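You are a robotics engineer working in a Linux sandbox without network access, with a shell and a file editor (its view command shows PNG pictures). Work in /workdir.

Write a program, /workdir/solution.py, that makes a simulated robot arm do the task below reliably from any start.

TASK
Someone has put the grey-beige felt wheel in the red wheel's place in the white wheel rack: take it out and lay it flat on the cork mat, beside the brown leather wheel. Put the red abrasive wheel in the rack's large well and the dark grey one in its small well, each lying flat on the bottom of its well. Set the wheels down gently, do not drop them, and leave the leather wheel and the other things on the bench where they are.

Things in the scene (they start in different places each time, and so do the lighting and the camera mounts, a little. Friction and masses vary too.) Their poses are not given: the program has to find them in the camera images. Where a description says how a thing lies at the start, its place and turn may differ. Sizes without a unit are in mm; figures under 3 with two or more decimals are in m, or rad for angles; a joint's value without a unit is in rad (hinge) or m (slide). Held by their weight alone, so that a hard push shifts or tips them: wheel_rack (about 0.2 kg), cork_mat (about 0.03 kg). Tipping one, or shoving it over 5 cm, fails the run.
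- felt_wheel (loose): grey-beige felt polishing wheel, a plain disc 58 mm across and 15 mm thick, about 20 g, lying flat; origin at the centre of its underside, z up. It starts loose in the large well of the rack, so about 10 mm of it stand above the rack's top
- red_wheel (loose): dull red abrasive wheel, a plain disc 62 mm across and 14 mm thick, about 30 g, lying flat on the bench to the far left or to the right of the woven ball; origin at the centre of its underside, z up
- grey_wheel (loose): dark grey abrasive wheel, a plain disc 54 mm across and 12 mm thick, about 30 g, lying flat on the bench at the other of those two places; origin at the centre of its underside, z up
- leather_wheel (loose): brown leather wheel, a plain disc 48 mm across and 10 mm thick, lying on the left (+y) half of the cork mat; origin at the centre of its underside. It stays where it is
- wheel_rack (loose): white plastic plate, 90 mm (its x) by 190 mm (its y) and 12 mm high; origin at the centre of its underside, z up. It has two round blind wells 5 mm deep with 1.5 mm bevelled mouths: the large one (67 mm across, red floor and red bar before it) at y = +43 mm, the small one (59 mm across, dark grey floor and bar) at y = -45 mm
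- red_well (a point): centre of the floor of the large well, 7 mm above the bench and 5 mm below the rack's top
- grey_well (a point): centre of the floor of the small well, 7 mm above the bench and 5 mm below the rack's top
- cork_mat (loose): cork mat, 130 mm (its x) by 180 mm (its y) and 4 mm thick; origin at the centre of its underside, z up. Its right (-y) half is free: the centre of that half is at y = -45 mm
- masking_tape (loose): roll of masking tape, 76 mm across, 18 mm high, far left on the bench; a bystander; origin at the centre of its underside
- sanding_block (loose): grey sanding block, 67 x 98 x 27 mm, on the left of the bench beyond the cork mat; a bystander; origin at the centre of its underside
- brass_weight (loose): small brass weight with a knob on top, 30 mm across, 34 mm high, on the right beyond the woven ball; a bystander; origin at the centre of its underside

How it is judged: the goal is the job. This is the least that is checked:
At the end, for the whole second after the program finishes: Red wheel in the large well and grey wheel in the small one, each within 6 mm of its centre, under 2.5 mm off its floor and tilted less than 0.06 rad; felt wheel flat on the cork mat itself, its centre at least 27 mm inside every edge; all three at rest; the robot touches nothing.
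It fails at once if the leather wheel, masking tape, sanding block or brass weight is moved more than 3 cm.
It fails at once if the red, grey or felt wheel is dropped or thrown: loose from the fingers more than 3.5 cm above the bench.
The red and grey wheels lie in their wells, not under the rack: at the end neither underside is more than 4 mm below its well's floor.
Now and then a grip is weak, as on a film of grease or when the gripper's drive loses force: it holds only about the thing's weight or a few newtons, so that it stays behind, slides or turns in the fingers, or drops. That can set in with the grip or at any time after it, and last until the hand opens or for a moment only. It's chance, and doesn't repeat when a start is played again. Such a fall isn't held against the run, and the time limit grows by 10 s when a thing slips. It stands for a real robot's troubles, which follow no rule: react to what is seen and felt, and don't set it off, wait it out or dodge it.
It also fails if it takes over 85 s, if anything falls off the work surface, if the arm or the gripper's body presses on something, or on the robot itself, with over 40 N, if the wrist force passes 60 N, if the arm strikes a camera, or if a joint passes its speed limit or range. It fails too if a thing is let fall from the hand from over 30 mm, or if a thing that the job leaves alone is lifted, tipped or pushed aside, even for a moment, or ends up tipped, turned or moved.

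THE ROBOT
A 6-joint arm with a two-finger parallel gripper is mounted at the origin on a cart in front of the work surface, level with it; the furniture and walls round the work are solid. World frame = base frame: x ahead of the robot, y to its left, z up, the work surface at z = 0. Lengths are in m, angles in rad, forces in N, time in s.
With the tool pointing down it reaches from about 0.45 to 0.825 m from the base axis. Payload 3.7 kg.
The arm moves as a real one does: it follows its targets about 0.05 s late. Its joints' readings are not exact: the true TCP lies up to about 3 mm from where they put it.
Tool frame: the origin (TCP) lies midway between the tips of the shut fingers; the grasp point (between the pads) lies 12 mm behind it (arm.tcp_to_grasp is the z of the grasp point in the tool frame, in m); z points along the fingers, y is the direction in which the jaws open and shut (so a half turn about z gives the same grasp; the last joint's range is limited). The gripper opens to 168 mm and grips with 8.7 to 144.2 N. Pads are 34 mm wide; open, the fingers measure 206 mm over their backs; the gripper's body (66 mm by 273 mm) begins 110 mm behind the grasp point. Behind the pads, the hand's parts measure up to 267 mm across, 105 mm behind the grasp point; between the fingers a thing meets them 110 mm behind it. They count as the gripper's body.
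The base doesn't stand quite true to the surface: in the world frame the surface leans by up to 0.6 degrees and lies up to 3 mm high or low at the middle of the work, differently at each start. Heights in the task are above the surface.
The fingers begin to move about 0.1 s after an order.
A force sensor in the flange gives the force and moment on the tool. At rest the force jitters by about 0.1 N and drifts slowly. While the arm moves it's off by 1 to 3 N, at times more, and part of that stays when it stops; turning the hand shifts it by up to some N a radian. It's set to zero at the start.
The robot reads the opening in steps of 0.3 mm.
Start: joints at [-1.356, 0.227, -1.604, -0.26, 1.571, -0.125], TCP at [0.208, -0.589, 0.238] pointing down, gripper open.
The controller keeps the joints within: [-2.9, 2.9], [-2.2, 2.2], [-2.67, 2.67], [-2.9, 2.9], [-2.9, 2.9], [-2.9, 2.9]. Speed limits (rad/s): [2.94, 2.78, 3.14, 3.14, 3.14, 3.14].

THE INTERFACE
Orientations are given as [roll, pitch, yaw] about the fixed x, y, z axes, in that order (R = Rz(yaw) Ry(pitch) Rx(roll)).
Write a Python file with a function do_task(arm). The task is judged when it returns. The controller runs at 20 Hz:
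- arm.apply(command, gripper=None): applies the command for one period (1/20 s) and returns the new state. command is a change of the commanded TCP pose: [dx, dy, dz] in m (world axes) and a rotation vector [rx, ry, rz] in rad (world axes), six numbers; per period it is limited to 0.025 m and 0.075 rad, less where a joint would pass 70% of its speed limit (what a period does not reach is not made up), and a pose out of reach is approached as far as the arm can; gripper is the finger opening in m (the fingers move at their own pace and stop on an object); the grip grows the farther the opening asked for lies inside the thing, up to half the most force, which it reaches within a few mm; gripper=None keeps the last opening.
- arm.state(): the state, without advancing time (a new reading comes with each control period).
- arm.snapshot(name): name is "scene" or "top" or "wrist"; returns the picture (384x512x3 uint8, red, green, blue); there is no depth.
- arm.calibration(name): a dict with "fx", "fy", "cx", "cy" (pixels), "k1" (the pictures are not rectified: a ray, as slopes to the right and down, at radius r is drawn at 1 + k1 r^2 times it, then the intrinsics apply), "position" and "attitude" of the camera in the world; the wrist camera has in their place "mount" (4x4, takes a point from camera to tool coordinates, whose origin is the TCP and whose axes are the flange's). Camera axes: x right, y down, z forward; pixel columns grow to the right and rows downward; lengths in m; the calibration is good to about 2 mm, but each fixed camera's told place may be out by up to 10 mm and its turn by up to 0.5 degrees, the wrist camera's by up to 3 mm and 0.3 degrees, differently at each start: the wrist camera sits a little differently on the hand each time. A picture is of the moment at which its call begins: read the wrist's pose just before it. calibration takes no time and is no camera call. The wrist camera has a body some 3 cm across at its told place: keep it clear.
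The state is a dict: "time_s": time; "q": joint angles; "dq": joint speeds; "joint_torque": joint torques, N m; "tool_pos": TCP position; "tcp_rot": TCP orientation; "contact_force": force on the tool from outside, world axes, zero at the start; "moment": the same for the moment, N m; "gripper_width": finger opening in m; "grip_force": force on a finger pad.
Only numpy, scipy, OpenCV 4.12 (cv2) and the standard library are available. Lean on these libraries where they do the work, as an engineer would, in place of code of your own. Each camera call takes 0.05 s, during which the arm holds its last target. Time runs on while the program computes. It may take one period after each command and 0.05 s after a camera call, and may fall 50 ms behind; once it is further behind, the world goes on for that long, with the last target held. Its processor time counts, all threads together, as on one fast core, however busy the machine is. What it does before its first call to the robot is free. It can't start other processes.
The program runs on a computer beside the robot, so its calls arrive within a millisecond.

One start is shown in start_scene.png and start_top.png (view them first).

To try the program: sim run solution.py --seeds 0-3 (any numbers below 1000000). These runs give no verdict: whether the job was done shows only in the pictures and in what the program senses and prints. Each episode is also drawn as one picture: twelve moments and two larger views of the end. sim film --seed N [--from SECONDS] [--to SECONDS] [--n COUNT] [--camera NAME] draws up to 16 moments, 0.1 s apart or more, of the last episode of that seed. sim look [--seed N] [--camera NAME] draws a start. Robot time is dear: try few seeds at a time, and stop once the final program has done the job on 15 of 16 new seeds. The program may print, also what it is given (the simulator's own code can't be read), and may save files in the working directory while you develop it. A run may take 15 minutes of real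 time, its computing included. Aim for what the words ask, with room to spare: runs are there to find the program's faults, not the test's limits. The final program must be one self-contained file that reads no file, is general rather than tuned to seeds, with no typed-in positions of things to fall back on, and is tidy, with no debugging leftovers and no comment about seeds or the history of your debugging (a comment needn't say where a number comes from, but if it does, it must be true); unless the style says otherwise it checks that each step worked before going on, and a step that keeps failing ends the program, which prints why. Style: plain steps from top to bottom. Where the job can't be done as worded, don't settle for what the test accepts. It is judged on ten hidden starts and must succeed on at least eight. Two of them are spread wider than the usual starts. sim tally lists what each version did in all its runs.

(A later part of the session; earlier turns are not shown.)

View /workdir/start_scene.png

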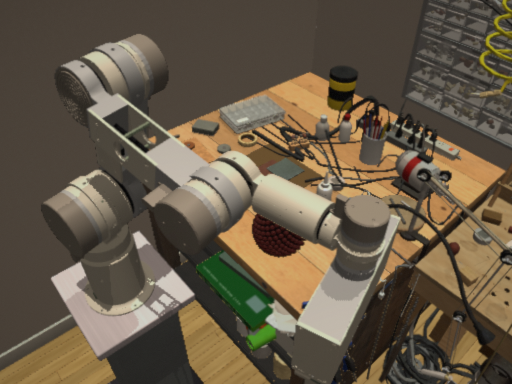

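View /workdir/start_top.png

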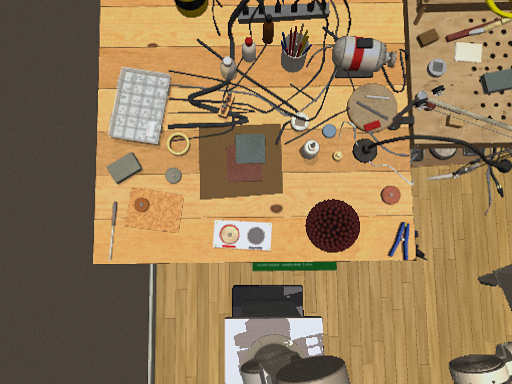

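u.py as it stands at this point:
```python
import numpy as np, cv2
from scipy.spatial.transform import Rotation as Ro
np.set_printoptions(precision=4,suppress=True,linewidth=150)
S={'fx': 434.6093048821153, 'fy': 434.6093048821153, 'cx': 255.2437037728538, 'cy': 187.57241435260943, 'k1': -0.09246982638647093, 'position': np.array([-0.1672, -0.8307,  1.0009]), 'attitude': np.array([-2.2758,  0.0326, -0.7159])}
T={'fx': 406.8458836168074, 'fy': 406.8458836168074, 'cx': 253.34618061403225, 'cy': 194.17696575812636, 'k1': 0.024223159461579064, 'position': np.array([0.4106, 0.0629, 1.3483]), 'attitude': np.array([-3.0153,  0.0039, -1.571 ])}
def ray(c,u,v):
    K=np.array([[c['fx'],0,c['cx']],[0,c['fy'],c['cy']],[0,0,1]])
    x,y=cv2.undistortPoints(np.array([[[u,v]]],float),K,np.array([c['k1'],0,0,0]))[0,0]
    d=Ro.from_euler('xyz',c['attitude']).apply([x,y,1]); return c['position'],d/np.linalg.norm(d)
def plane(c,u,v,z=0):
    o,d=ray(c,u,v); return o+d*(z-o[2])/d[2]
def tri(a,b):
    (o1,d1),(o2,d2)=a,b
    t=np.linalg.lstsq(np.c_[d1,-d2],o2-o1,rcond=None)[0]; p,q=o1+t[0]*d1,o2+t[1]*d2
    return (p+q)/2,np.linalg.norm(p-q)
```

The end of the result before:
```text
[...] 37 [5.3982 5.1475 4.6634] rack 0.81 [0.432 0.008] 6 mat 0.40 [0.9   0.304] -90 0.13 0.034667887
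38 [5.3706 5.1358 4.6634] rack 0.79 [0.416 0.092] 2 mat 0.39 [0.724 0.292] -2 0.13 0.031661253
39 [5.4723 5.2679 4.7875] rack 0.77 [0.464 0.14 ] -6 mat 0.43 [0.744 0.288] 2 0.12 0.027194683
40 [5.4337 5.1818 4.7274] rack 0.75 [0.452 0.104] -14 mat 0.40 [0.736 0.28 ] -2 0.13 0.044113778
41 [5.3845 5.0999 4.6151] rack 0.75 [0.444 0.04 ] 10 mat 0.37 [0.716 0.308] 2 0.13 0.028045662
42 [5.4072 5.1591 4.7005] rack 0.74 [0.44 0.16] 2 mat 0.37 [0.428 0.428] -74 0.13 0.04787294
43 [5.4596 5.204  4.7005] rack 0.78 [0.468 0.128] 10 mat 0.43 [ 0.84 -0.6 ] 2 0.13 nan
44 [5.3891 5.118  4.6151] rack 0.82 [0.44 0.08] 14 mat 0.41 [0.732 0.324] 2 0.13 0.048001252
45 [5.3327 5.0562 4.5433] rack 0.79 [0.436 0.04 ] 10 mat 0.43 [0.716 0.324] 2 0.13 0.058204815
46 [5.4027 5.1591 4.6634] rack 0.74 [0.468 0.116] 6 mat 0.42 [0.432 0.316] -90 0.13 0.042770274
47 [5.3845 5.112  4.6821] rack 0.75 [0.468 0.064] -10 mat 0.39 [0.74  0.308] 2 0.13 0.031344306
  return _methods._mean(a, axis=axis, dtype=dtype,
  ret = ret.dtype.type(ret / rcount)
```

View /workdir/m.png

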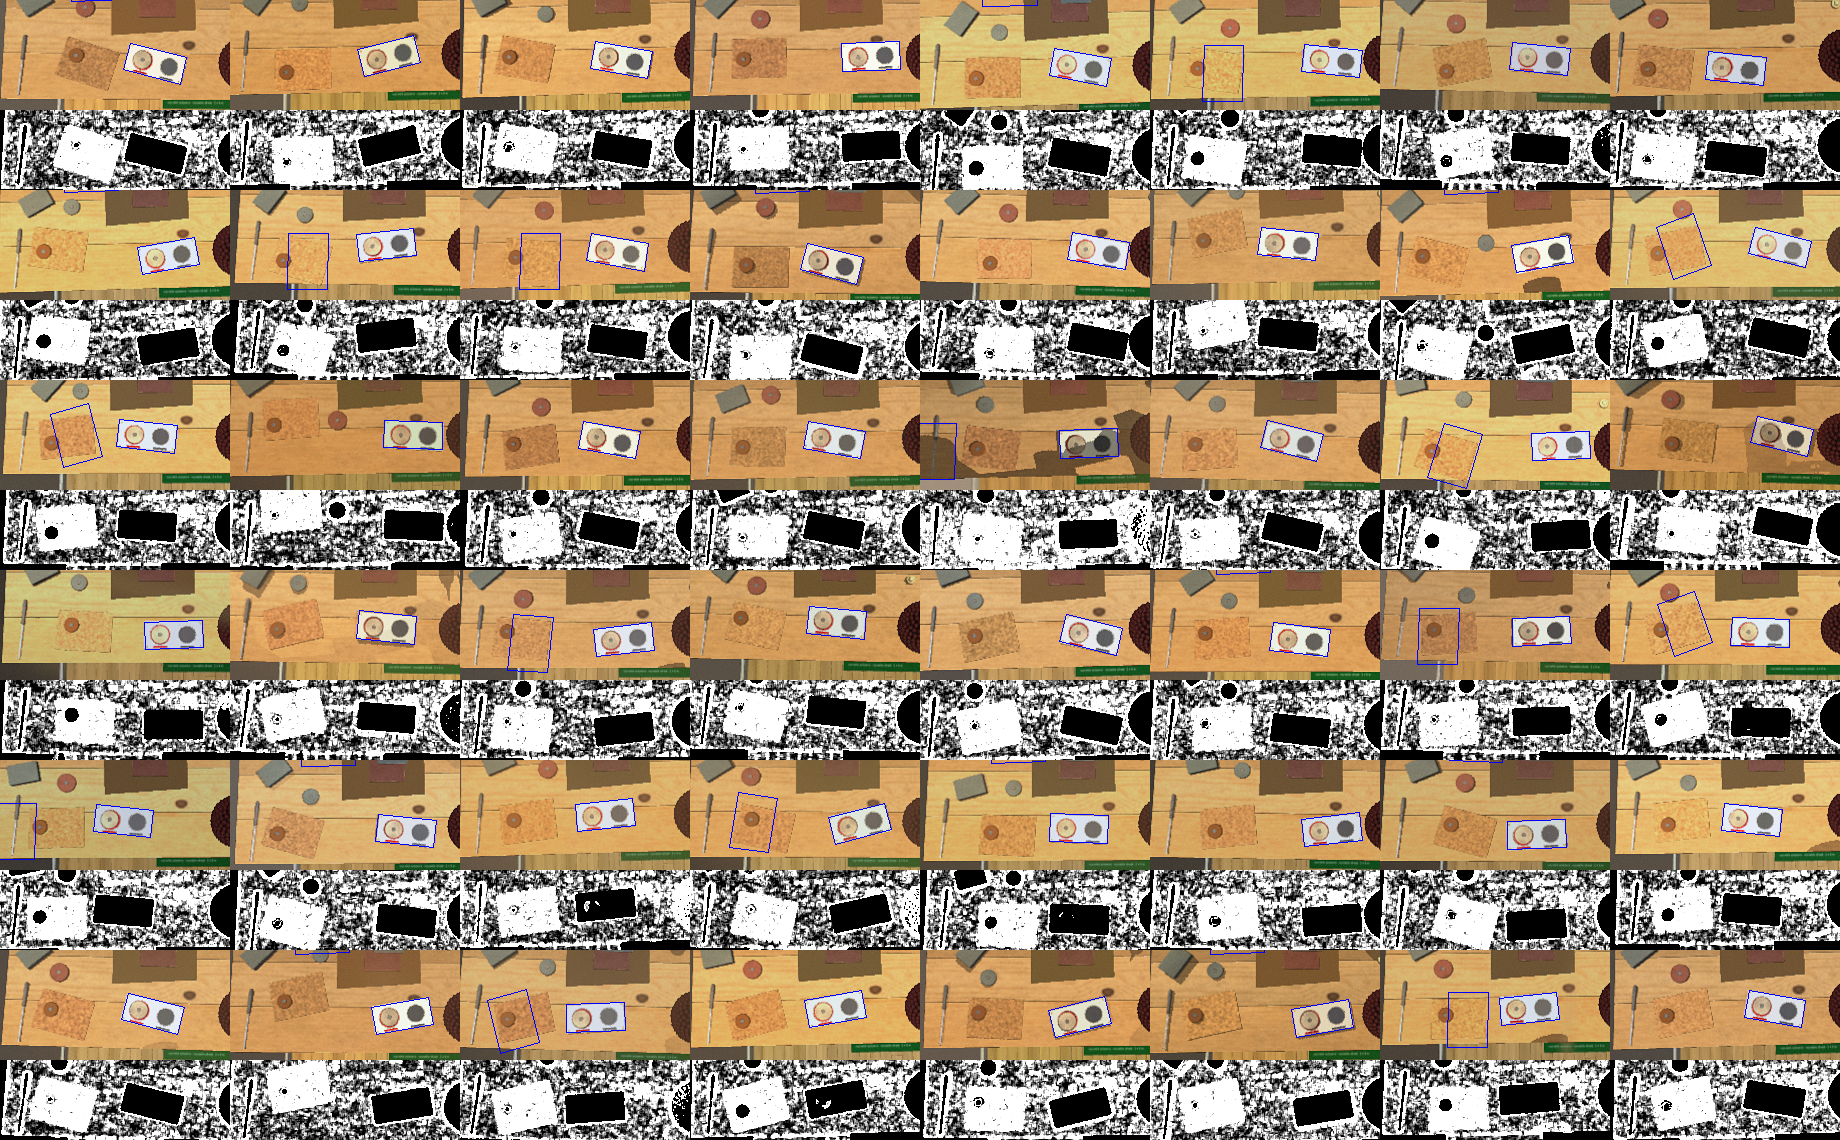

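```bash
cd /workdir; cat > core.py <<'E'
from collections import namedtuple
import cv2
import numpy as np
from scipy.optimize import least_squares
from scipy.spatial.transform import Rotation

Wheel = namedtuple("Wheel", "name radius thickness colour")
FELT = Wheel("felt wheel", 0.029, 0.015, (0.05, -0.13, 0.22))
RED = Wheel("red wheel", 0.031, 0.014, (-0.50, 0.24, 0.20))
GREY = Wheel("grey wheel", 0.027, 0.012, (-0.25, -0.22, 0.31))
RACK_SIZE = (0.090, 0.190, 0.012)
MAT_SIZE = (0.130, 0.180, 0.004)
PERIOD = 0.05

class Failure(Exception):
    pass

def turned(xy, yaw):
    return np.asarray(xy) @ Rotation.from_euler("z", yaw).as_matrix()[:2, :2].T

class View:
    def __init__(self, arm, name):
        state, cal = arm.state(), arm.calibration(name)
        log = np.log(arm.snapshot(name).astype(np.float32) + 8)
        self.K = np.array([[cal["fx"], 0, cal["cx"]], [0, cal["fy"], cal["cy"]], [0, 0, 1]])
        self.distortion = np.array([cal["k1"], 0, 0, 0])
        self.tool = None
        if name == "wrist":
            self.tool = Rotation.from_euler("xyz", state["tcp_rot"]).as_matrix()
            self.tcp, self.opening = state["tool_pos"], state["gripper_width"]
            self.R = self.tool @ cal["mount"][:3, :3]
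            self.eye = self.tcp + self.tool @ cal["mount"][:3, 3]
        else:
            self.R = Rotation.from_euler("xyz", cal["attitude"]).as_matrix()
            self.eye = np.array(cal["position"])
        r, g, b = cv2.split(log)
        colour = cv2.merge([g, r - g, b - g])
        wood = colour[::4, ::4][((r > g) & (r - b > 0.35) & (r - b < 1.1))[::4, ::4]]
        self.colour = colour - np.median(wood[wood[:, 0] >= np.median(wood[:, 0])], axis=0)

    def pixels(self, points):
        local = (np.reshape(points, (-1, 3)) - self.eye) @ self.R
        uv = cv2.projectPoints(local, np.zeros(3), np.zeros(3), self.K, self.distortion)[0]
        return uv.reshape(np.shape(points)[:-1] + (2,)).astype(np.float32)

    def plan(self, image, centre, half, step):
        nx, ny = (int(round(h / step)) for h in np.broadcast_to(half, 2))
        corner = np.array([centre[0] - nx * step, centre[1] - ny * step, centre[2]])
        to_ray = self.R.T @ np.column_stack([(0, step, 0), (step, 0, 0), corner - self.eye])
        u, v = cv2.initUndistortRectifyMap(self.K, self.distortion, np.linalg.inv(to_ray), np.eye(3), (2 * ny + 1, 2 * nx + 1), cv2.CV_32F)
        return cv2.remap(image, u, v, cv2.INTER_LINEAR), corner[:2] + np.indices(u.shape).transpose(1, 2, 0) * step

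def ring(plan, radius, gap, step, contrast):
    size = plan.shape[1::-1]
    total = 0
    for angle in np.linspace(0, 2 * np.pi, 24, endpoint=False):
        d = np.array([np.cos(angle), np.sin(angle)]) / step
        inner, outer = (cv2.warpAffine(plan, np.column_stack([np.eye(2), d * r]), size, borderMode=cv2.BORDER_REPLICATE) for r in (radius - gap, radius + gap))
        total = total + np.clip(contrast(inner - outer), -1, 1)
    return cv2.GaussianBlur(total / 24, (0, 0), 1)

def peak(score, xy):
    at = np.unravel_index(score.argmax(), score.shape)
    return float(score[at]), xy[at]

def rectangle(plan, xy, size, yaws):
    step = xy[1, 0, 0] - xy[0, 0, 0]
    n = int(0.13 / step)
    offsets = (np.indices((2 * n + 1, 2 * n + 1)).transpose(1, 2, 0) - n) * step
    fits = []
    for yaw in yaws:
        beyond = (np.abs(turned(offsets, -yaw)) - np.array(size[:2]) / 2).max(axis=2)
        inside, around = beyond < 0, (beyond >= 0) & (beyond < 0.015)
        score, at = peak(cv2.filter2D(plan, -1, inside / inside.sum() - around / around.sum(), borderType=cv2.BORDER_CONSTANT), xy)
        fits.append((score, *at, yaw))
    score, *pose = max(fits)
    return score, np.array(pose)

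AREA = ((0.55, 0.0), (0.25, 0.62))
def find_rack(view):
    plan, xy = view.plan(view.colour, (*AREA[0], RACK_SIZE[2]), AREA[1], 0.004)
    return rectangle(np.clip((plan[..., 2] - plan[..., 1]) / 0.45, 0, 1), xy, RACK_SIZE, np.radians(np.arange(-44, 45, 4)))

def find_mat(view, centre=AREA[0], half=AREA[1], step=0.004):
    grain = np.sqrt(np.abs(cv2.cornerMinEigenVal(view.colour[..., 0].copy(), 3, 1)))
    mean = cv2.blur(view.colour, (3, 3))
    cork = np.clip((grain - 0.02) / 0.015, 0, 1) * (np.hypot(mean[..., 1], mean[..., 2]) < 0.3)
    plan, xy = view.plan(cork, (*centre, MAT_SIZE[2]), half, step)
    return rectangle(plan, xy, MAT_SIZE, np.radians(np.arange(-44, 45, 4)))

def find_ball(view):
    plan, xy = view.plan(view.colour, (*AREA[0], 0.083), AREA[1], 0.003)
    return peak(ring(plan[..., 1] - plan[..., 0], 0.083, 0.005, 0.003, lambda d: d / 0.6), xy)

def find_wheel(view, wheel, centre=AREA[0], half=AREA[1], step=0.0025):
    plan, xy = view.plan(view.colour, (*centre, wheel.thickness * .7), half, step)
    rim = ring(plan, wheel.radius, 0.005, step, lambda d: np.sqrt((d * d) @ np.float32([1, 16, 16])))
    off = (np.abs(plan - np.float32(wheel.colour) + np.float32([.3, 0, 0])) - np.float32([0.45, 0.10, 0.08])).clip(0) @ np.float32([2, 6, 6])
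    n = int(wheel.radius * 0.8 / step)
    disc = cv2.getStructuringElement(cv2.MORPH_ELLIPSE, (2 * n + 1, 2 * n + 1))
    return peak(rim - cv2.filter2D(off.clip(0, 1), -1, disc / disc.sum()), xy)
E
cat > off.py <<'E'
from u import *
import pickle
class Fake:
    def __init__(s,st,cal,im): s.a=(st,cal,im)
    def state(s): return s.a[0]
    def calibration(s,n): return s.a[1]
    def snapshot(s,n): return s.a[2]
E
cat > t5.py <<'E'
from off import *
from core import *
import time
for s in range(48):
    t=time.time();v=View(Fake(None,T,cv2.imread(f'tops/{s}.png')[:,:,::-1]),'top')
    o=[find_rack(v),find_mat(v),find_ball(v),find_wheel(v,RED),find_wheel(v,GREY),find_wheel(v,FELT)]
    print(s,*['%.2f %s'%(a,b.round(2)) for a,b in o],round(time.time()-t,2))
E
python3 t5.py
```

```text
0 0.75 [ 0.45  0.1  -0.28] 0.49 [ 0.45  0.32 -0.35] 0.92 [ 0.45 -0.19] 0.85 [0.64 0.33] 0.98 [ 0.48 -0.33] 0.79 [0.47 0.14] 0.25
1 0.77 [0.48 0.08 0.21] 0.43 [0.44 0.36 0.  ] 0.94 [ 0.48 -0.16] 0.85 [ 0.64 -0.26] 0.96 [0.66 0.38] 0.75 [0.46 0.12] 0.24
2 0.80 [ 0.47  0.08 -0.21] 0.46 [ 0.47  0.39 -0.14] 0.94 [ 0.48 -0.17] 0.86 [ 0.6  -0.36] 0.97 [0.62 0.33] 0.84 [0.48 0.12] 0.24
3 0.77 [0.48 0.01 0.07] 0.59 [0.47 0.38 0.  ] 0.95 [ 0.47 -0.18] 0.87 [0.6  0.38] 0.98 [ 0.41 -0.3 ] 0.84 [0.47 0.05] 0.23
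4 0.78 [ 0.76  0.49 -0.07] 0.51 [0.41 0.37 0.  ] 0.95 [ 0.45 -0.17] 0.82 [ 0.52 -0.38] 0.94 [0.56 0.35] 0.95 [0.45 0.12] 0.22
5 0.80 [ 0.46  0.01 -0.07] 0.54 [ 0.43  0.39 -0.14] 0.96 [ 0.46 -0.17] 0.70 [0.57 0.34] 0.91 [ 0.55 -0.35] 0.97 [0.46 0.05] 0.23
6 0.79 [ 0.47  0.08 -0.07] 0.52 [ 0.49 -0.17  0.21] 0.95 [ 0.47 -0.16] 0.88 [0.59 0.36] 0.67 [ 0.52 -0.26] 0.92 [0.47 0.12] 0.23
7 0.76 [ 0.44  0.19 -0.14] 0.42 [ 0.44  0.42 -0.07] 0.93 [ 0.48 -0.16] 0.86 [0.6  0.45] 0.79 [ 0.44 -0.27] 0.93 [0.44 0.24] 0.23
8 0.77 [0.44 0.05 0.14] 0.48 [ 0.47  0.42 -0.07] 0.96 [ 0.46 -0.17] 0.69 [ 0.6  -0.35] 0.88 [0.61 0.38] 0.96 [0.44 0.09] 0.23
9 0.78 [0.48 0.09 0.14] 0.46 [ 0.43  0.37 -0.35] 0.96 [ 0.46 -0.18] 0.89 [ 0.56 -0.38] 0.97 [0.58 0.36] 0.94 [0.48 0.14] 0.23
10 0.82 [ 0.46  0.09 -0.14] 0.54 [ 0.43  0.37 -0.07] 0.94 [ 0.47 -0.15] 0.85 [0.6  0.33] 0.96 [ 0.55 -0.27] 0.85 [0.47 0.13] 0.23
11 0.78 [ 0.42  0.14 -0.28] 0.51 [0.41 0.38 0.  ] 0.93 [ 0.44 -0.18] 0.86 [0.6  0.36] 0.97 [ 0.5  -0.38] 0.73 [0.43 0.19] 0.22
12 0.81 [ 0.46  0.02 -0.21] 0.56 [0.44 0.33 0.  ] 0.95 [ 0.45 -0.16] 0.88 [0.59 0.32] 0.97 [ 0.54 -0.28] 0.93 [0.47 0.06] 0.22
13 0.74 [ 0.48  0.15 -0.07] 0.40 [0.52 0.38 0.21] 0.90 [ 0.48 -0.18] 0.61 [ 0.47 -0.3 ] 0.96 [0.66 0.33] 0.81 [0.48 0.2 ] 0.23
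14 0.75 [0.45 0.07 0.21] 0.45 [ 0.43  0.41 -0.21] 0.92 [ 0.45 -0.18] 0.87 [ 0.58 -0.36] 0.96 [0.49 0.26] 0.82 [0.45 0.12] 0.22
15 0.71 [ 0.47  0.05 -0.21] 0.42 [ 0.49 -0.18  0.  ] 0.90 [ 0.46 -0.18] 0.90 [0.6  0.37] 0.91 [ 0.56 -0.34] 0.96 [0.48 0.09] 0.23
16 0.79 [ 0.48  0.12 -0.07] 0.57 [0.47 0.38 0.07] 0.95 [ 0.47 -0.18] 0.90 [ 0.6  -0.27] 0.96 [0.63 0.34] 0.95 [0.48 0.16] 0.23
17 0.75 [ 0.48  0.   -0.07] 0.40 [0.53 0.4  0.07] 0.91 [ 0.48 -0.18] 0.85 [0.53 0.26] 0.96 [ 0.58 -0.33] 0.81 [0.48 0.04] 0.23
18 0.83 [ 0.46  0.12 -0.21] 0.52 [0.44 0.37 0.14] 0.95 [ 0.47 -0.18] 0.86 [0.57 0.34] 0.97 [ 0.47 -0.31] 0.79 [0.48 0.16] 0.22
19 0.81 [ 0.46  0.13 -0.21] 0.61 [0.44 0.38 0.  ] 0.95 [ 0.46 -0.16] 0.83 [0.61 0.34] 0.97 [ 0.62 -0.34] 0.88 [0.47 0.18] 0.23
20 0.75 [0.45 0.05 0.  ] 0.44 [ 0.49 -0.18 -0.21] 0.86 [ 0.47 -0.16] 0.68 [ 0.61 -0.29] 0.97 [0.58 0.4 ] 0.75 [0.45 0.09] 0.23
21 0.80 [ 0.46  0.14 -0.21] 0.59 [0.43 0.4  0.07] 0.95 [ 0.44 -0.15] 0.87 [ 0.4  -0.28] 0.95 [0.59 0.39] 0.85 [0.47 0.18] 0.24
22 0.80 [0.45 0.01 0.07] 0.49 [ 0.42  0.38 -0.28] 0.95 [ 0.44 -0.17] 0.79 [ 0.6  -0.22] 0.93 [0.6  0.34] 0.96 [0.44 0.06] 0.24
23 0.80 [ 0.48  0.04 -0.21] 0.50 [ 0.46  0.34 -0.14] 0.94 [ 0.46 -0.15] 0.86 [0.6  0.41] 0.96 [ 0.55 -0.36] 0.72 [0.49 0.08] 0.24
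24 0.80 [0.45 0.04 0.  ] 0.47 [ 0.46  0.32 -0.07] 0.91 [ 0.47 -0.18] 0.67 [ 0.57 -0.41] 0.87 [0.62 0.35] 0.95 [0.45 0.08] 0.24
25 0.79 [ 0.47  0.09 -0.07] 0.42 [ 0.75  0.32 -0.07] 0.93 [ 0.46 -0.16] 0.86 [ 0.59 -0.23] 0.96 [0.62 0.39] 0.79 [0.47 0.13] 0.22
26 0.82 [0.43 0.07 0.07] 0.53 [ 0.44  0.4  -0.07] 0.95 [ 0.46 -0.16] 0.87 [0.57 0.4 ] 0.97 [ 0.61 -0.18] 0.91 [0.43 0.11] 0.23
27 0.80 [ 0.49  0.13 -0.14] 0.52 [ 0.48  0.39 -0.21] 0.94 [ 0.47 -0.15] 0.86 [0.61 0.39] 0.97 [ 0.59 -0.19] 0.87 [0.5  0.17] 0.23
28 0.80 [ 0.45  0.04 -0.21] 0.42 [0.45 0.37 0.07] 0.94 [ 0.47 -0.16] 0.87 [ 0.65 -0.21] 0.97 [0.56 0.43] 0.86 [0.45 0.08] 0.23
29 0.82 [ 0.43  0.11 -0.14] 0.52 [0.44 0.37 0.07] 0.95 [ 0.45 -0.17] 0.87 [ 0.57 -0.37] 0.97 [0.56 0.35] 0.86 [0.43 0.15] 0.24
30 0.79 [0.46 0.08 0.  ] 0.46 [0.45 0.38 0.07] 0.96 [ 0.47 -0.17] 0.88 [ 0.62 -0.34] 0.96 [0.58 0.33] 0.82 [0.46 0.12] 0.24
31 0.80 [0.46 0.11 0.  ] 0.46 [0.47 0.38 0.35] 0.96 [ 0.47 -0.16] 0.88 [0.59 0.41] 0.97 [ 0.58 -0.3 ] 0.95 [0.46 0.15] 0.24
32 0.73 [ 0.46  0.2  -0.07] 0.55 [0.44 0.42 0.  ] 0.96 [ 0.46 -0.16] 0.89 [0.59 0.39] 0.96 [ 0.62 -0.32] 0.90 [0.47 0.24] 0.23
33 0.76 [ 0.43  0.03 -0.14] 0.51 [ 0.42  0.4  -0.21] 0.95 [ 0.44 -0.18] 0.89 [ 0.53 -0.32] 0.96 [0.54 0.34] 0.89 [0.44 0.07] 0.24
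34 0.74 [0.48 0.13 0.07] 0.47 [ 0.51 -0.19 -0.28] 0.92 [ 0.48 -0.17] 0.85 [0.63 0.32] 0.96 [ 0.46 -0.32] 0.94 [0.48 0.18] 0.24
35 0.79 [0.45 0.05 0.21] 0.52 [ 0.48 -0.18  0.21] 0.93 [ 0.45 -0.17] 0.84 [0.61 0.41] 0.97 [ 0.6  -0.33] 0.88 [0.44 0.08] 0.24
36 0.77 [ 0.43  0.08 -0.07] 0.47 [0.42 0.32 0.  ] 0.94 [ 0.45 -0.19] 0.89 [ 0.56 -0.27] 0.93 [0.57 0.3 ] 0.95 [0.44 0.13] 0.24
37 0.82 [0.43 0.01 0.07] 0.52 [0.44 0.35 0.14] 0.96 [ 0.45 -0.17] 0.88 [ 0.52 -0.37] 0.97 [0.63 0.31] 0.93 [0.43 0.05] 0.23
38 0.80 [0.42 0.09 0.07] 0.41 [0.42 0.32 0.  ] 0.91 [ 0.45 -0.18] 0.88 [0.59 0.33] 0.95 [ 0.52 -0.35] 0.89 [0.42 0.13] 0.23
39 0.78 [ 0.47  0.14 -0.07] 0.54 [0.47 0.37 0.07] 0.94 [ 0.48 -0.18] 0.88 [ 0.62 -0.22] 0.95 [0.59 0.35] 0.95 [0.47 0.19] 0.23
40 0.75 [ 0.45  0.1  -0.28] 0.50 [ 0.45  0.39 -0.28] 0.91 [ 0.45 -0.19] 0.86 [0.59 0.41] 0.97 [ 0.42 -0.33] 0.92 [0.47 0.15] 0.24
41 0.74 [0.45 0.04 0.14] 0.43 [0.51 0.37 0.21] 0.93 [ 0.44 -0.17] 0.84 [ 0.51 -0.39] 0.97 [0.65 0.31] 0.85 [0.44 0.08] 0.24
42 0.78 [0.44 0.16 0.07] 0.47 [ 0.46 -0.16  0.35] 0.93 [ 0.44 -0.16] 0.75 [ 0.49 -0.28] 0.97 [0.61 0.32] 0.91 [0.43 0.21] 0.23
43 0.80 [0.47 0.13 0.21] 0.39 [0.45 0.38 0.21] 0.95 [ 0.47 -0.17] 0.85 [0.6 0.4] 0.95 [ 0.58 -0.36] 0.94 [0.46 0.17] 0.23
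44 0.81 [0.44 0.08 0.21] 0.49 [0.43 0.36 0.  ] 0.95 [ 0.46 -0.18] 0.87 [ 0.59 -0.33] 0.97 [0.57 0.39] 0.81 [0.43 0.12] 0.24
45 0.77 [0.44 0.04 0.14] 0.48 [0.45 0.4  0.21] 0.95 [ 0.45 -0.17] 0.86 [ 0.56 -0.28] 0.98 [0.6 0.4] 0.76 [0.43 0.08] 0.24
46 0.77 [0.47 0.12 0.07] 0.58 [0.44 0.35 0.  ] 0.92 [ 0.48 -0.19] 0.89 [0.6 0.4] 0.95 [ 0.54 -0.32] 0.93 [0.47 0.16] 0.23
47 0.75 [ 0.47  0.06 -0.21] 0.40 [ 0.47  0.35 -0.07] 0.89 [ 0.48 -0.19] 0.86 [0.59 0.38] 0.97 [ 0.59 -0.29] 0.88 [0.48 0.11] 0.24
```

```bash
cd /workdir; cat >> core.py <<'E'

def fit_outline(view, points, normals, height, pose, free, reach=0.007):
    pose = np.array(pose, float)
    for band in (reach, 0.0035):
        def silhouette(p):
            xy, n = p[:2] + turned(points, p[3]), turned(normals, p[3])
            facing = ((view.eye[:2] - xy) * n).sum(axis=1) > 0
            return np.column_stack([xy, p[2] + height * ~facing]), np.column_stack([n, np.zeros(len(n))])
        edge, n = silhouette(pose)
        s = np.arange(-band - 0.002, band + 0.002, 0.0002)
        uv = view.pixels(edge[:, None] + s[:, None] * n[:, None])
        blue = view.colour[..., 2]
        profile = cv2.remap(blue.copy(), uv, None, cv2.INTER_LINEAR)
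        drop = -gaussian_filter1d(profile, 5, axis=1, order=1)[:, 10:-10]
        k = drop.argmax(axis=1)
        good = (drop.max(axis=1) > 0.006) & (k > 0) & (k < drop.shape[1] - 1) & view.shows(edge) & view.shows(edge + n * band)
        if good.sum() < 12:
            return None
        rays = (edge + s[k + 10, None] * n - view.eye)[good]
        def misfit(x):
            p = pose.copy(); p[free] = x
            edge, n = (a[good] for a in silhouette(p))
            seen = view.eye + rays * ((edge[:, 2] - view.eye[2]) / rays[:, 2])[:, None]
            return ((seen - edge) * n).sum(axis=1) * 1000
        fit = least_squares(misfit, pose[free], loss="cauchy", f_scale=0.5, x_scale=0.001)
        pose[free] = fit.x
    return pose, int((np.abs(fit.fun) < 1).sum()), len(points), np.median(np.abs(fit.fun))

def shows(self, points):
    uv = self.pixels(points)
    ok = ((uv > 2) & (uv < np.array(self.colour.shape[1::-1]) - 3)).all(axis=-1)
    if self.tool is not None:
        eye, p = (self.eye - self.tcp) @ self.tool, (points - self.tcp) @ self.tool
        x, y, _ = np.moveaxis(eye + (p - eye) * (-eye[2] / (p[..., 2:] - eye[2])), -1, 0)
        ok &= (x > 0.022) | ((x > -0.043) & (np.abs(y) < self.opening / 2 - 0.005))
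    return ok
View.shows = shows
from scipy.ndimage import gaussian_filter1d

def fit_wheel(view, wheel, xyz, free=(0, 1, 2)):
    a = np.linspace(0, 2 * np.pi, 72, endpoint=False)
    n = np.column_stack([np.cos(a), np.sin(a)])
    return fit_outline(view, n * wheel.radius, n, wheel.thickness, (*xyz, 0), list(free))

def fit_rack(view, pose, free=(0, 1, 2, 3), reach=.007):
    hx, hy = RACK_SIZE[0] / 2, RACK_SIZE[1] / 2
    sides = [((sx * hx, y), (sx, 0)) for sx in (-1, 1) for y in np.linspace(-hy, hy, 50)[2:-2]]
    ends = [((x, sy * hy), (0, sy)) for sy in (-1, 1) for x in np.linspace(-hx, hx, 30)[2:-2]]
    points, normals = np.array(sides + ends).transpose(1, 0, 2)
    return fit_outline(view, points, normals, RACK_SIZE[2], pose, list(free), reach)

class Hand:
    def __init__(self, arm):
        self.arm, self.state = arm, arm.state()
        self.target = np.append(self.state["tool_pos"], self.state["tcp_rot"][2])
    def step(self, pose=None, opening=None):
        pose = self.target if pose is None else np.array(pose, float)
        dx, dy, dz, dyaw = pose - self.target
        self.state, self.target = self.arm.apply([dx, dy, dz, 0, 0, dyaw], opening), pose
    def move(self, *poses, opening=None):
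        path = np.array([self.target, *poses])
        legs = np.diff(path, axis=0)
        seconds = np.max([np.hypot(legs[:, 0], legs[:, 1]) / 0.4, np.abs(legs[:, 2]) / 0.2, np.abs(legs[:, 3]) / 1.2], axis=0)
        ticks = np.append(0, np.cumsum(seconds + 1e-6)) / PERIOD
        window = np.hanning(int(np.clip(5 + 2 * ticks[-1], 6, 14)))[1:-1]
        t = np.arange(2 - len(window), np.ceil(ticks[-1]) + len(window))
        for pose in np.column_stack([np.convolve(np.interp(t, ticks, p), window / window.sum(), "valid") for p in path.T]):
            self.step(pose, opening)
        for _ in range(8):
            self.step()
            if np.abs(self.state["dq"]).max() < 0.01:
                break
    def feel_down(self, z_min, speed=0.003):
        forces = [self.state["contact_force"][2]]
        while self.target[2] > z_min:
            self.step(self.target - (0, 0, speed * PERIOD, 0))
            forces.append(self.state["contact_force"][2])
            if forces[-1] - np.median(forces[-12:-1]) > 2.0:
                z = self.state["tool_pos"][2]
                print('  touch', np.round(forces[-8:] - np.median(forces[-12:-1]), 1), round(z, 4), round(self.target[2], 4), len(forces))
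                self.step(self.target + (0, 0, 0.0003, 0))
                return z
        print('  none', np.round(forces, 1))
E
cat > p2.py <<'E'
exec(open('/workdir/core.py').read())
import pickle,os
np.set_printoptions(precision=4,suppress=True,linewidth=170)
class Rec:
    def __init__(s,a): s.a=a; s.shots=[]
    def __getattr__(s,n): return getattr(s.a,n)
    def snapshot(s,n):
        st=s.a.state(); im=s.a.snapshot(n); s.shots.append((n,st,s.a.calibration(n),im)); return im
def do_task(arm):
    arm=Rec(arm)
    try: run(arm)
    finally:
        k=len([f for f in os.listdir('d') if f.startswith('p2_')]); pickle.dump(arm.shots,open(f'd/p2_{k}.pk','wb'))
def run(arm):
    h=Hand(arm); top=View(arm,'top')
    _,r=find_rack(top); _,m=find_mat(top,(.5,.35),(.15,.25)); _,ball=find_ball(top)
    ws=[(w,find_wheel(top,w)[1]) for w in (RED,GREY)]; w,xy=max(ws,key=lambda a:a[1][1])
    h.move((ball[0]+.03,ball[1]-.17,.27,-.4)); View(arm,'wrist')
    h.move((ball[0]+.08,ball[1]+.03,.27,.2)); View(arm,'wrist')
    h.move((m[0]+.05,m[1]-.1,.24,1.4)); v=View(arm,'wrist'); View(arm,'scene')
    print(h.state['time_s'],m,find_mat(v,m[:2],.16,.003))
    yaw=r[2]+np.pi/2
    h.move((r[0],r[1]-.02,.12,yaw),opening=.16); v=View(arm,'wrist')
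    plan,g=v.plan(v.colour,(r[0],r[1],.012),.15,.003)
    _,r2=rectangle(np.clip((plan[..., 2] - plan[..., 1]) / 0.45, 0, 1), g, RACK_SIZE, r[2]+np.radians(np.arange(-6,7,2)))
    f=fit_rack(v,(r2[0],r2[1],0,r2[2])); print(r,r2,f); R=f[0]
    well=R[:2]+turned((0,.043),R[3])
    h.move((*well,R[2]+.05,yaw),opening=.02); v=View(arm,'wrist'); print(fit_rack(v,R))
    h.move((*well,R[2]+.022+.007,yaw)); z=h.feel_down(R[2]+.016); print('rack z touch',z-.022,'vision',R[2],h.state['time_s'])
    h.move((*well,.07,yaw),(*xy,.11,yaw),opening=.14); v=View(arm,'wrist')
    s,p=find_wheel(v,w,xy,.07,.0015); f=fit_wheel(v,w,(*p,z-.022)); print(w.name,s,p,f); W=f[0]
    h.move((*W[:2],W[2]+.04,yaw),opening=.1); v=View(arm,'wrist'); f=fit_wheel(v,w,W[:3]); print(f); W=f[0]
    h.move((*W[:2],W[2]+w.thickness+.008,yaw),opening=.02)
    for i in range(8): h.step()
    z=h.feel_down(W[2]+w.thickness-.005); print('wheel z touch',z-w.thickness,'vision',W[2]); z-=w.thickness
    h.move((*W[:2],z+w.thickness+.003,yaw))
    for i in range(12): h.step(opening=2*w.radius+.016)
    h.move((*W[:2],z+.0065,yaw)); View(arm,'wrist')
    for d in (.001,.002,.004,.008):
        for i in range(8): h.step(opening=2*w.radius-d)
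        print(d,h.state['gripper_width'],h.state['grip_force'],h.state['contact_force'])
    h.move((*W[:2],z+.05,yaw)); v=View(arm,'wrist'); print(h.state['gripper_width'],h.state['grip_force'],h.state['tool_pos'],fit_wheel(v,w,h.state['tool_pos']-(0,0,.0065),(0,1)),fit_wheel(v,w,h.state['tool_pos']-(0,0,.0065)))
    well=R[:2]+turned((0,-.045),R[3])
    h.move((well[0]+.085,well[1],z+.05,yaw)); v=View(arm,'wrist'); print(h.state['tool_pos'],fit_wheel(v,w,h.state['tool_pos']-(0,0,.0065),(0,1)),fit_rack(v,R,(0,1,3)))
    h.move((well[0],well[1],z+.04,yaw)); v=View(arm,'wrist'); print(fit_rack(v,R,(0,1,3)),h.state['time_s'])
E
sim run p2.py --seeds 20; sim run p2.py --seeds 5; sim run p2.py --seeds 27
cat > show.py <<'E'
import pickle,cv2,numpy as np,sys
im=[s[3][:,:,::-1] for f in sys.argv[2:] for s in pickle.load(open(f,'rb')) if s[0]=='wrist']
n=int(sys.argv[1]); im=[i[:300] for i in im]; im+=[im[0]*0]*(-len(im)%n)
cv2.imwrite('m.png',np.vstack([np.hstack(im[k:k+n]) for k in range(0,len(im),n)]))
E
python3 show.py 4 d/p2_0.pk d/p2_1.pk
```

View /workdir/m.png

```text
seed 20: stopped at 15.92 s: the force at the wrist passed 60 N (15.92 s, 0.2 s of it while the program computed)
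  peaks (forces smoothed over 0.04 s; joint_speed as a share of its limit): {'wrist_N': 60.08, 'joint_speed': 0.37}
  printed:
    4.95 [ 0.424   0.338  -0.1396] (0.4640704095363617, array([ 0.427 ,  0.347 , -0.1396]))
    [0.43 0.02 0.  ] [0.433  0.026  0.0349] (array([0.4314, 0.0271, 0.0045, 0.0146]), 144, 144, np.float64(0.11302382464884198))
    (array([0.4322, 0.0272, 0.0042, 0.0157]), 46, 144, np.float64(0.09627853911706061))
      touch [ 0.  -0.1  0.1  0.1 -0.4 -0.5  0.5  2.3] 0.0215 0.0204 88
    rack z touch -0.0004517095739743626 vision 0.004471354543103792 12.65
    grey wheel 0.7540058493614197 [0.569 0.365] (array([ 0.5696,  0.3638, -0.0041,  0.    ]), 72, 72, np.float64(0.11378307655750014))
    (array([ 0.5701,  0.3638, -0.0037,  0.    ]), 72, 72, np.float64(0.10615293228496867))
seed 20 drawn, picture: /workdir/pics/film_3_20.png
1 run
seed 5: ran (23.82 s, 0.27 s of it while the program computed)
  peaks (forces smoothed over 0.04 s; joint_speed as a share of its limit): {'wrist_N': 8.73, 'joint_speed': 0.33}
  printed:
    5.1167 [ 0.424   0.378  -0.1396] (0.4795166552066803, array([ 0.424 ,  0.387 , -0.1396]))
    [ 0.446  -0.008  -0.1396] [ 0.449  -0.005  -0.1047] (array([ 0.4477, -0.0043, -0.0003, -0.1071]), 144, 144, np.float64(0.2867145418096172))
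    (array([ 0.4482, -0.0046,  0.001 , -0.1069]), 45, 144, np.float64(0.0720780210250326))
      touch [-0.  -0.1 -0.3 -0.   0.2 -0.2  0.8  3.8] 0.0206 0.0199 60
    rack z touch -0.001373945183137354 vision -0.0002540663276507132 11.6667
    red wheel 0.903107762336731 [0.5625 0.3355] (array([ 0.5624,  0.3339, -0.0074,  0.    ]), 57, 72, np.float64(0.14587747218790947))
    (array([ 0.5629,  0.3343, -0.0053,  0.    ]), 66, 72, np.float64(0.11802335960503194))
      touch [-0.1  0.  -0.4  0.   0.2  0.4  0.8  5.5] 0.0162 0.0154 10
    wheel z touch 0.0021829828178006865 vision -0.005288994456232102
    0.001 0.061487999999999994 14.010869711637497 [ 0.5985 -6.8252 -0.6801]
    0.002 0.061152 19.465579390525818 [ 1.0223 -7.0215  0.0696]
    0.004 0.061152 18.983997702598572 [ 0.8062 -6.3489  0.573 ]
    0.008 0.061152 18.983778655529022 [ 1.1405 -6.7609  0.7509]
    0.061152 18.98411124944687 [0.5625 0.3338 0.0517] (array([0.5645, 0.3363, 0.0452, 0.    ]), 22, 72, np.float64(0.26672946889582355)) (array([0.5645, 0.3341, 0.0369, 0.    ]), 40, 72, np.float64(0.14124997829172414))
    [ 0.5279 -0.0479  0.0528] (array([ 0.5297, -0.0453,  0.0463,  0.    ]), 21, 72, np.float64(0.23087328862180714)) (array([ 0.4482, -0.0044, -0.0003, -0.1032]), 85, 144, np.float64(0.1058708017484862))
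    (array([ 0.4483, -0.0044, -0.0003, -0.1064]), 108, 144, np.float64(0.1048189303496162)) 22.4667
seed 5 drawn, picture: /workdir/pics/film_4_5.png
1 run
seed 27: ran (23.66 s, 0.21 s of it while the program computed)
  peaks (forces smoothed over 0.04 s; joint_speed as a share of its limit): {'wrist_N': 55.78, 'joint_speed': 0.39}
  printed:
    5.0083 [ 0.444   0.354  -0.2094] (0.5563043355941772, array([ 0.444 ,  0.363 , -0.2094]))
    [ 0.466   0.092  -0.0698] [ 0.46    0.095  -0.0698] (array([ 0.4608,  0.0954,  0.0031, -0.085 ]), 144, 144, np.float64(0.24571095137424787))
    (array([ 0.4612,  0.0951,  0.0039, -0.0847]), 45, 144, np.float64(0.08741508544103639))
      touch [ 0.  -0.1  0.  -0.2  0.1  0.3  0.9  2.3] 0.024 0.0232 60
    rack z touch 0.0019706902234704685 vision 0.0030907133298525235 11.3583
    red wheel 0.882351815700531 [0.5795 0.3655] (array([ 0.5791,  0.3636, -0.0033,  0.    ]), 62, 72, np.float64(0.12129469431449227))
    (array([ 0.5795,  0.3637, -0.0018,  0.    ]), 63, 72, np.float64(0.12344823499365234))
      touch [ 0.2  0.  -0.3 -0.3  0.3  0.8  0.6  3.1] 0.019 0.0182 14
    wheel z touch 0.004980308387041514 vision -0.0018297977857578067
    0.001 0.061152 21.915209894250438 [-14.1588   4.0839  43.8861]
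    0.002 0.060143999999999996 22.278945250618563 [-15.129    4.3134  44.5108]
    0.004 0.058128 22.359556217925274 [-15.4313   4.3086  44.7371]
    0.008 0.054096 23.031136033775965 [-15.6397   4.1597  45.0605]
    0.054096 0.0 [0.5793 0.3635 0.0547] None None
    [0.5419 0.0516 0.0555] None (array([ 0.4611,  0.095 ,  0.0031, -0.0818]), 88, 144, np.float64(0.10030014142831337))
    (array([ 0.461 ,  0.0954,  0.0031, -0.0854]), 105, 144, np.float64(0.10046822964006803)) 22.3083
seed 27 drawn, picture: /workdir/pics/film_5_27.png
1 run
```

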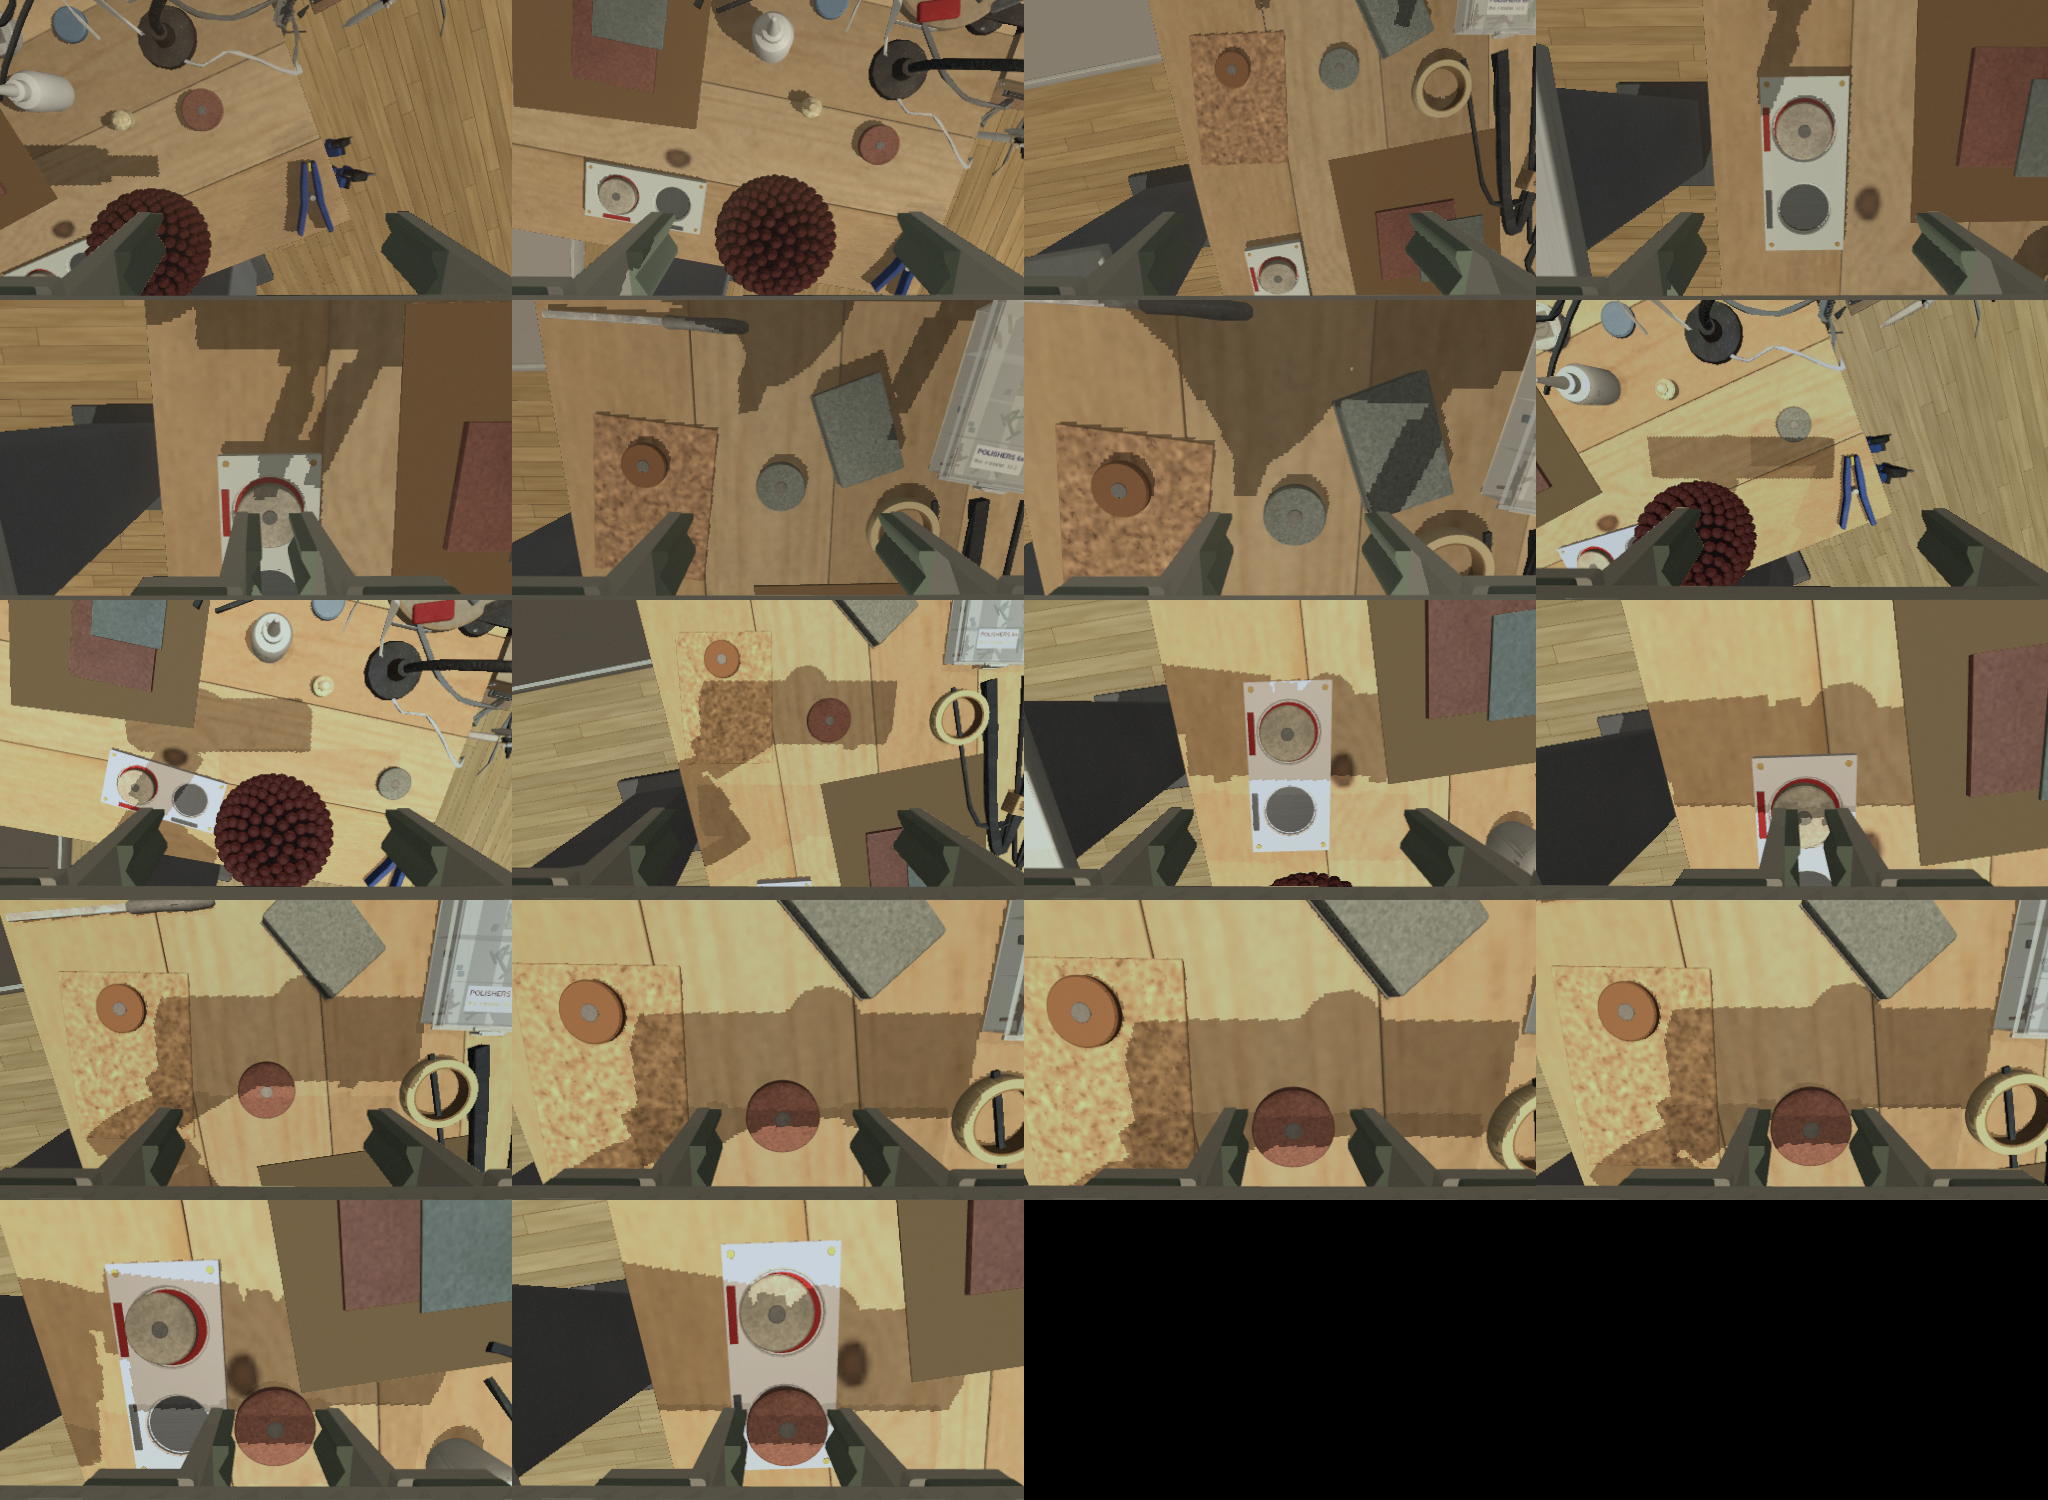

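```bash
cd /workdir; python3 show.py 4 d/p2_2.pk; sim film --seed 20 --from 15 --to 16 --n 4 --camera wrist
```

View /workdir/m.png

```text
picture: /workdir/pics/part_0_20.png
```

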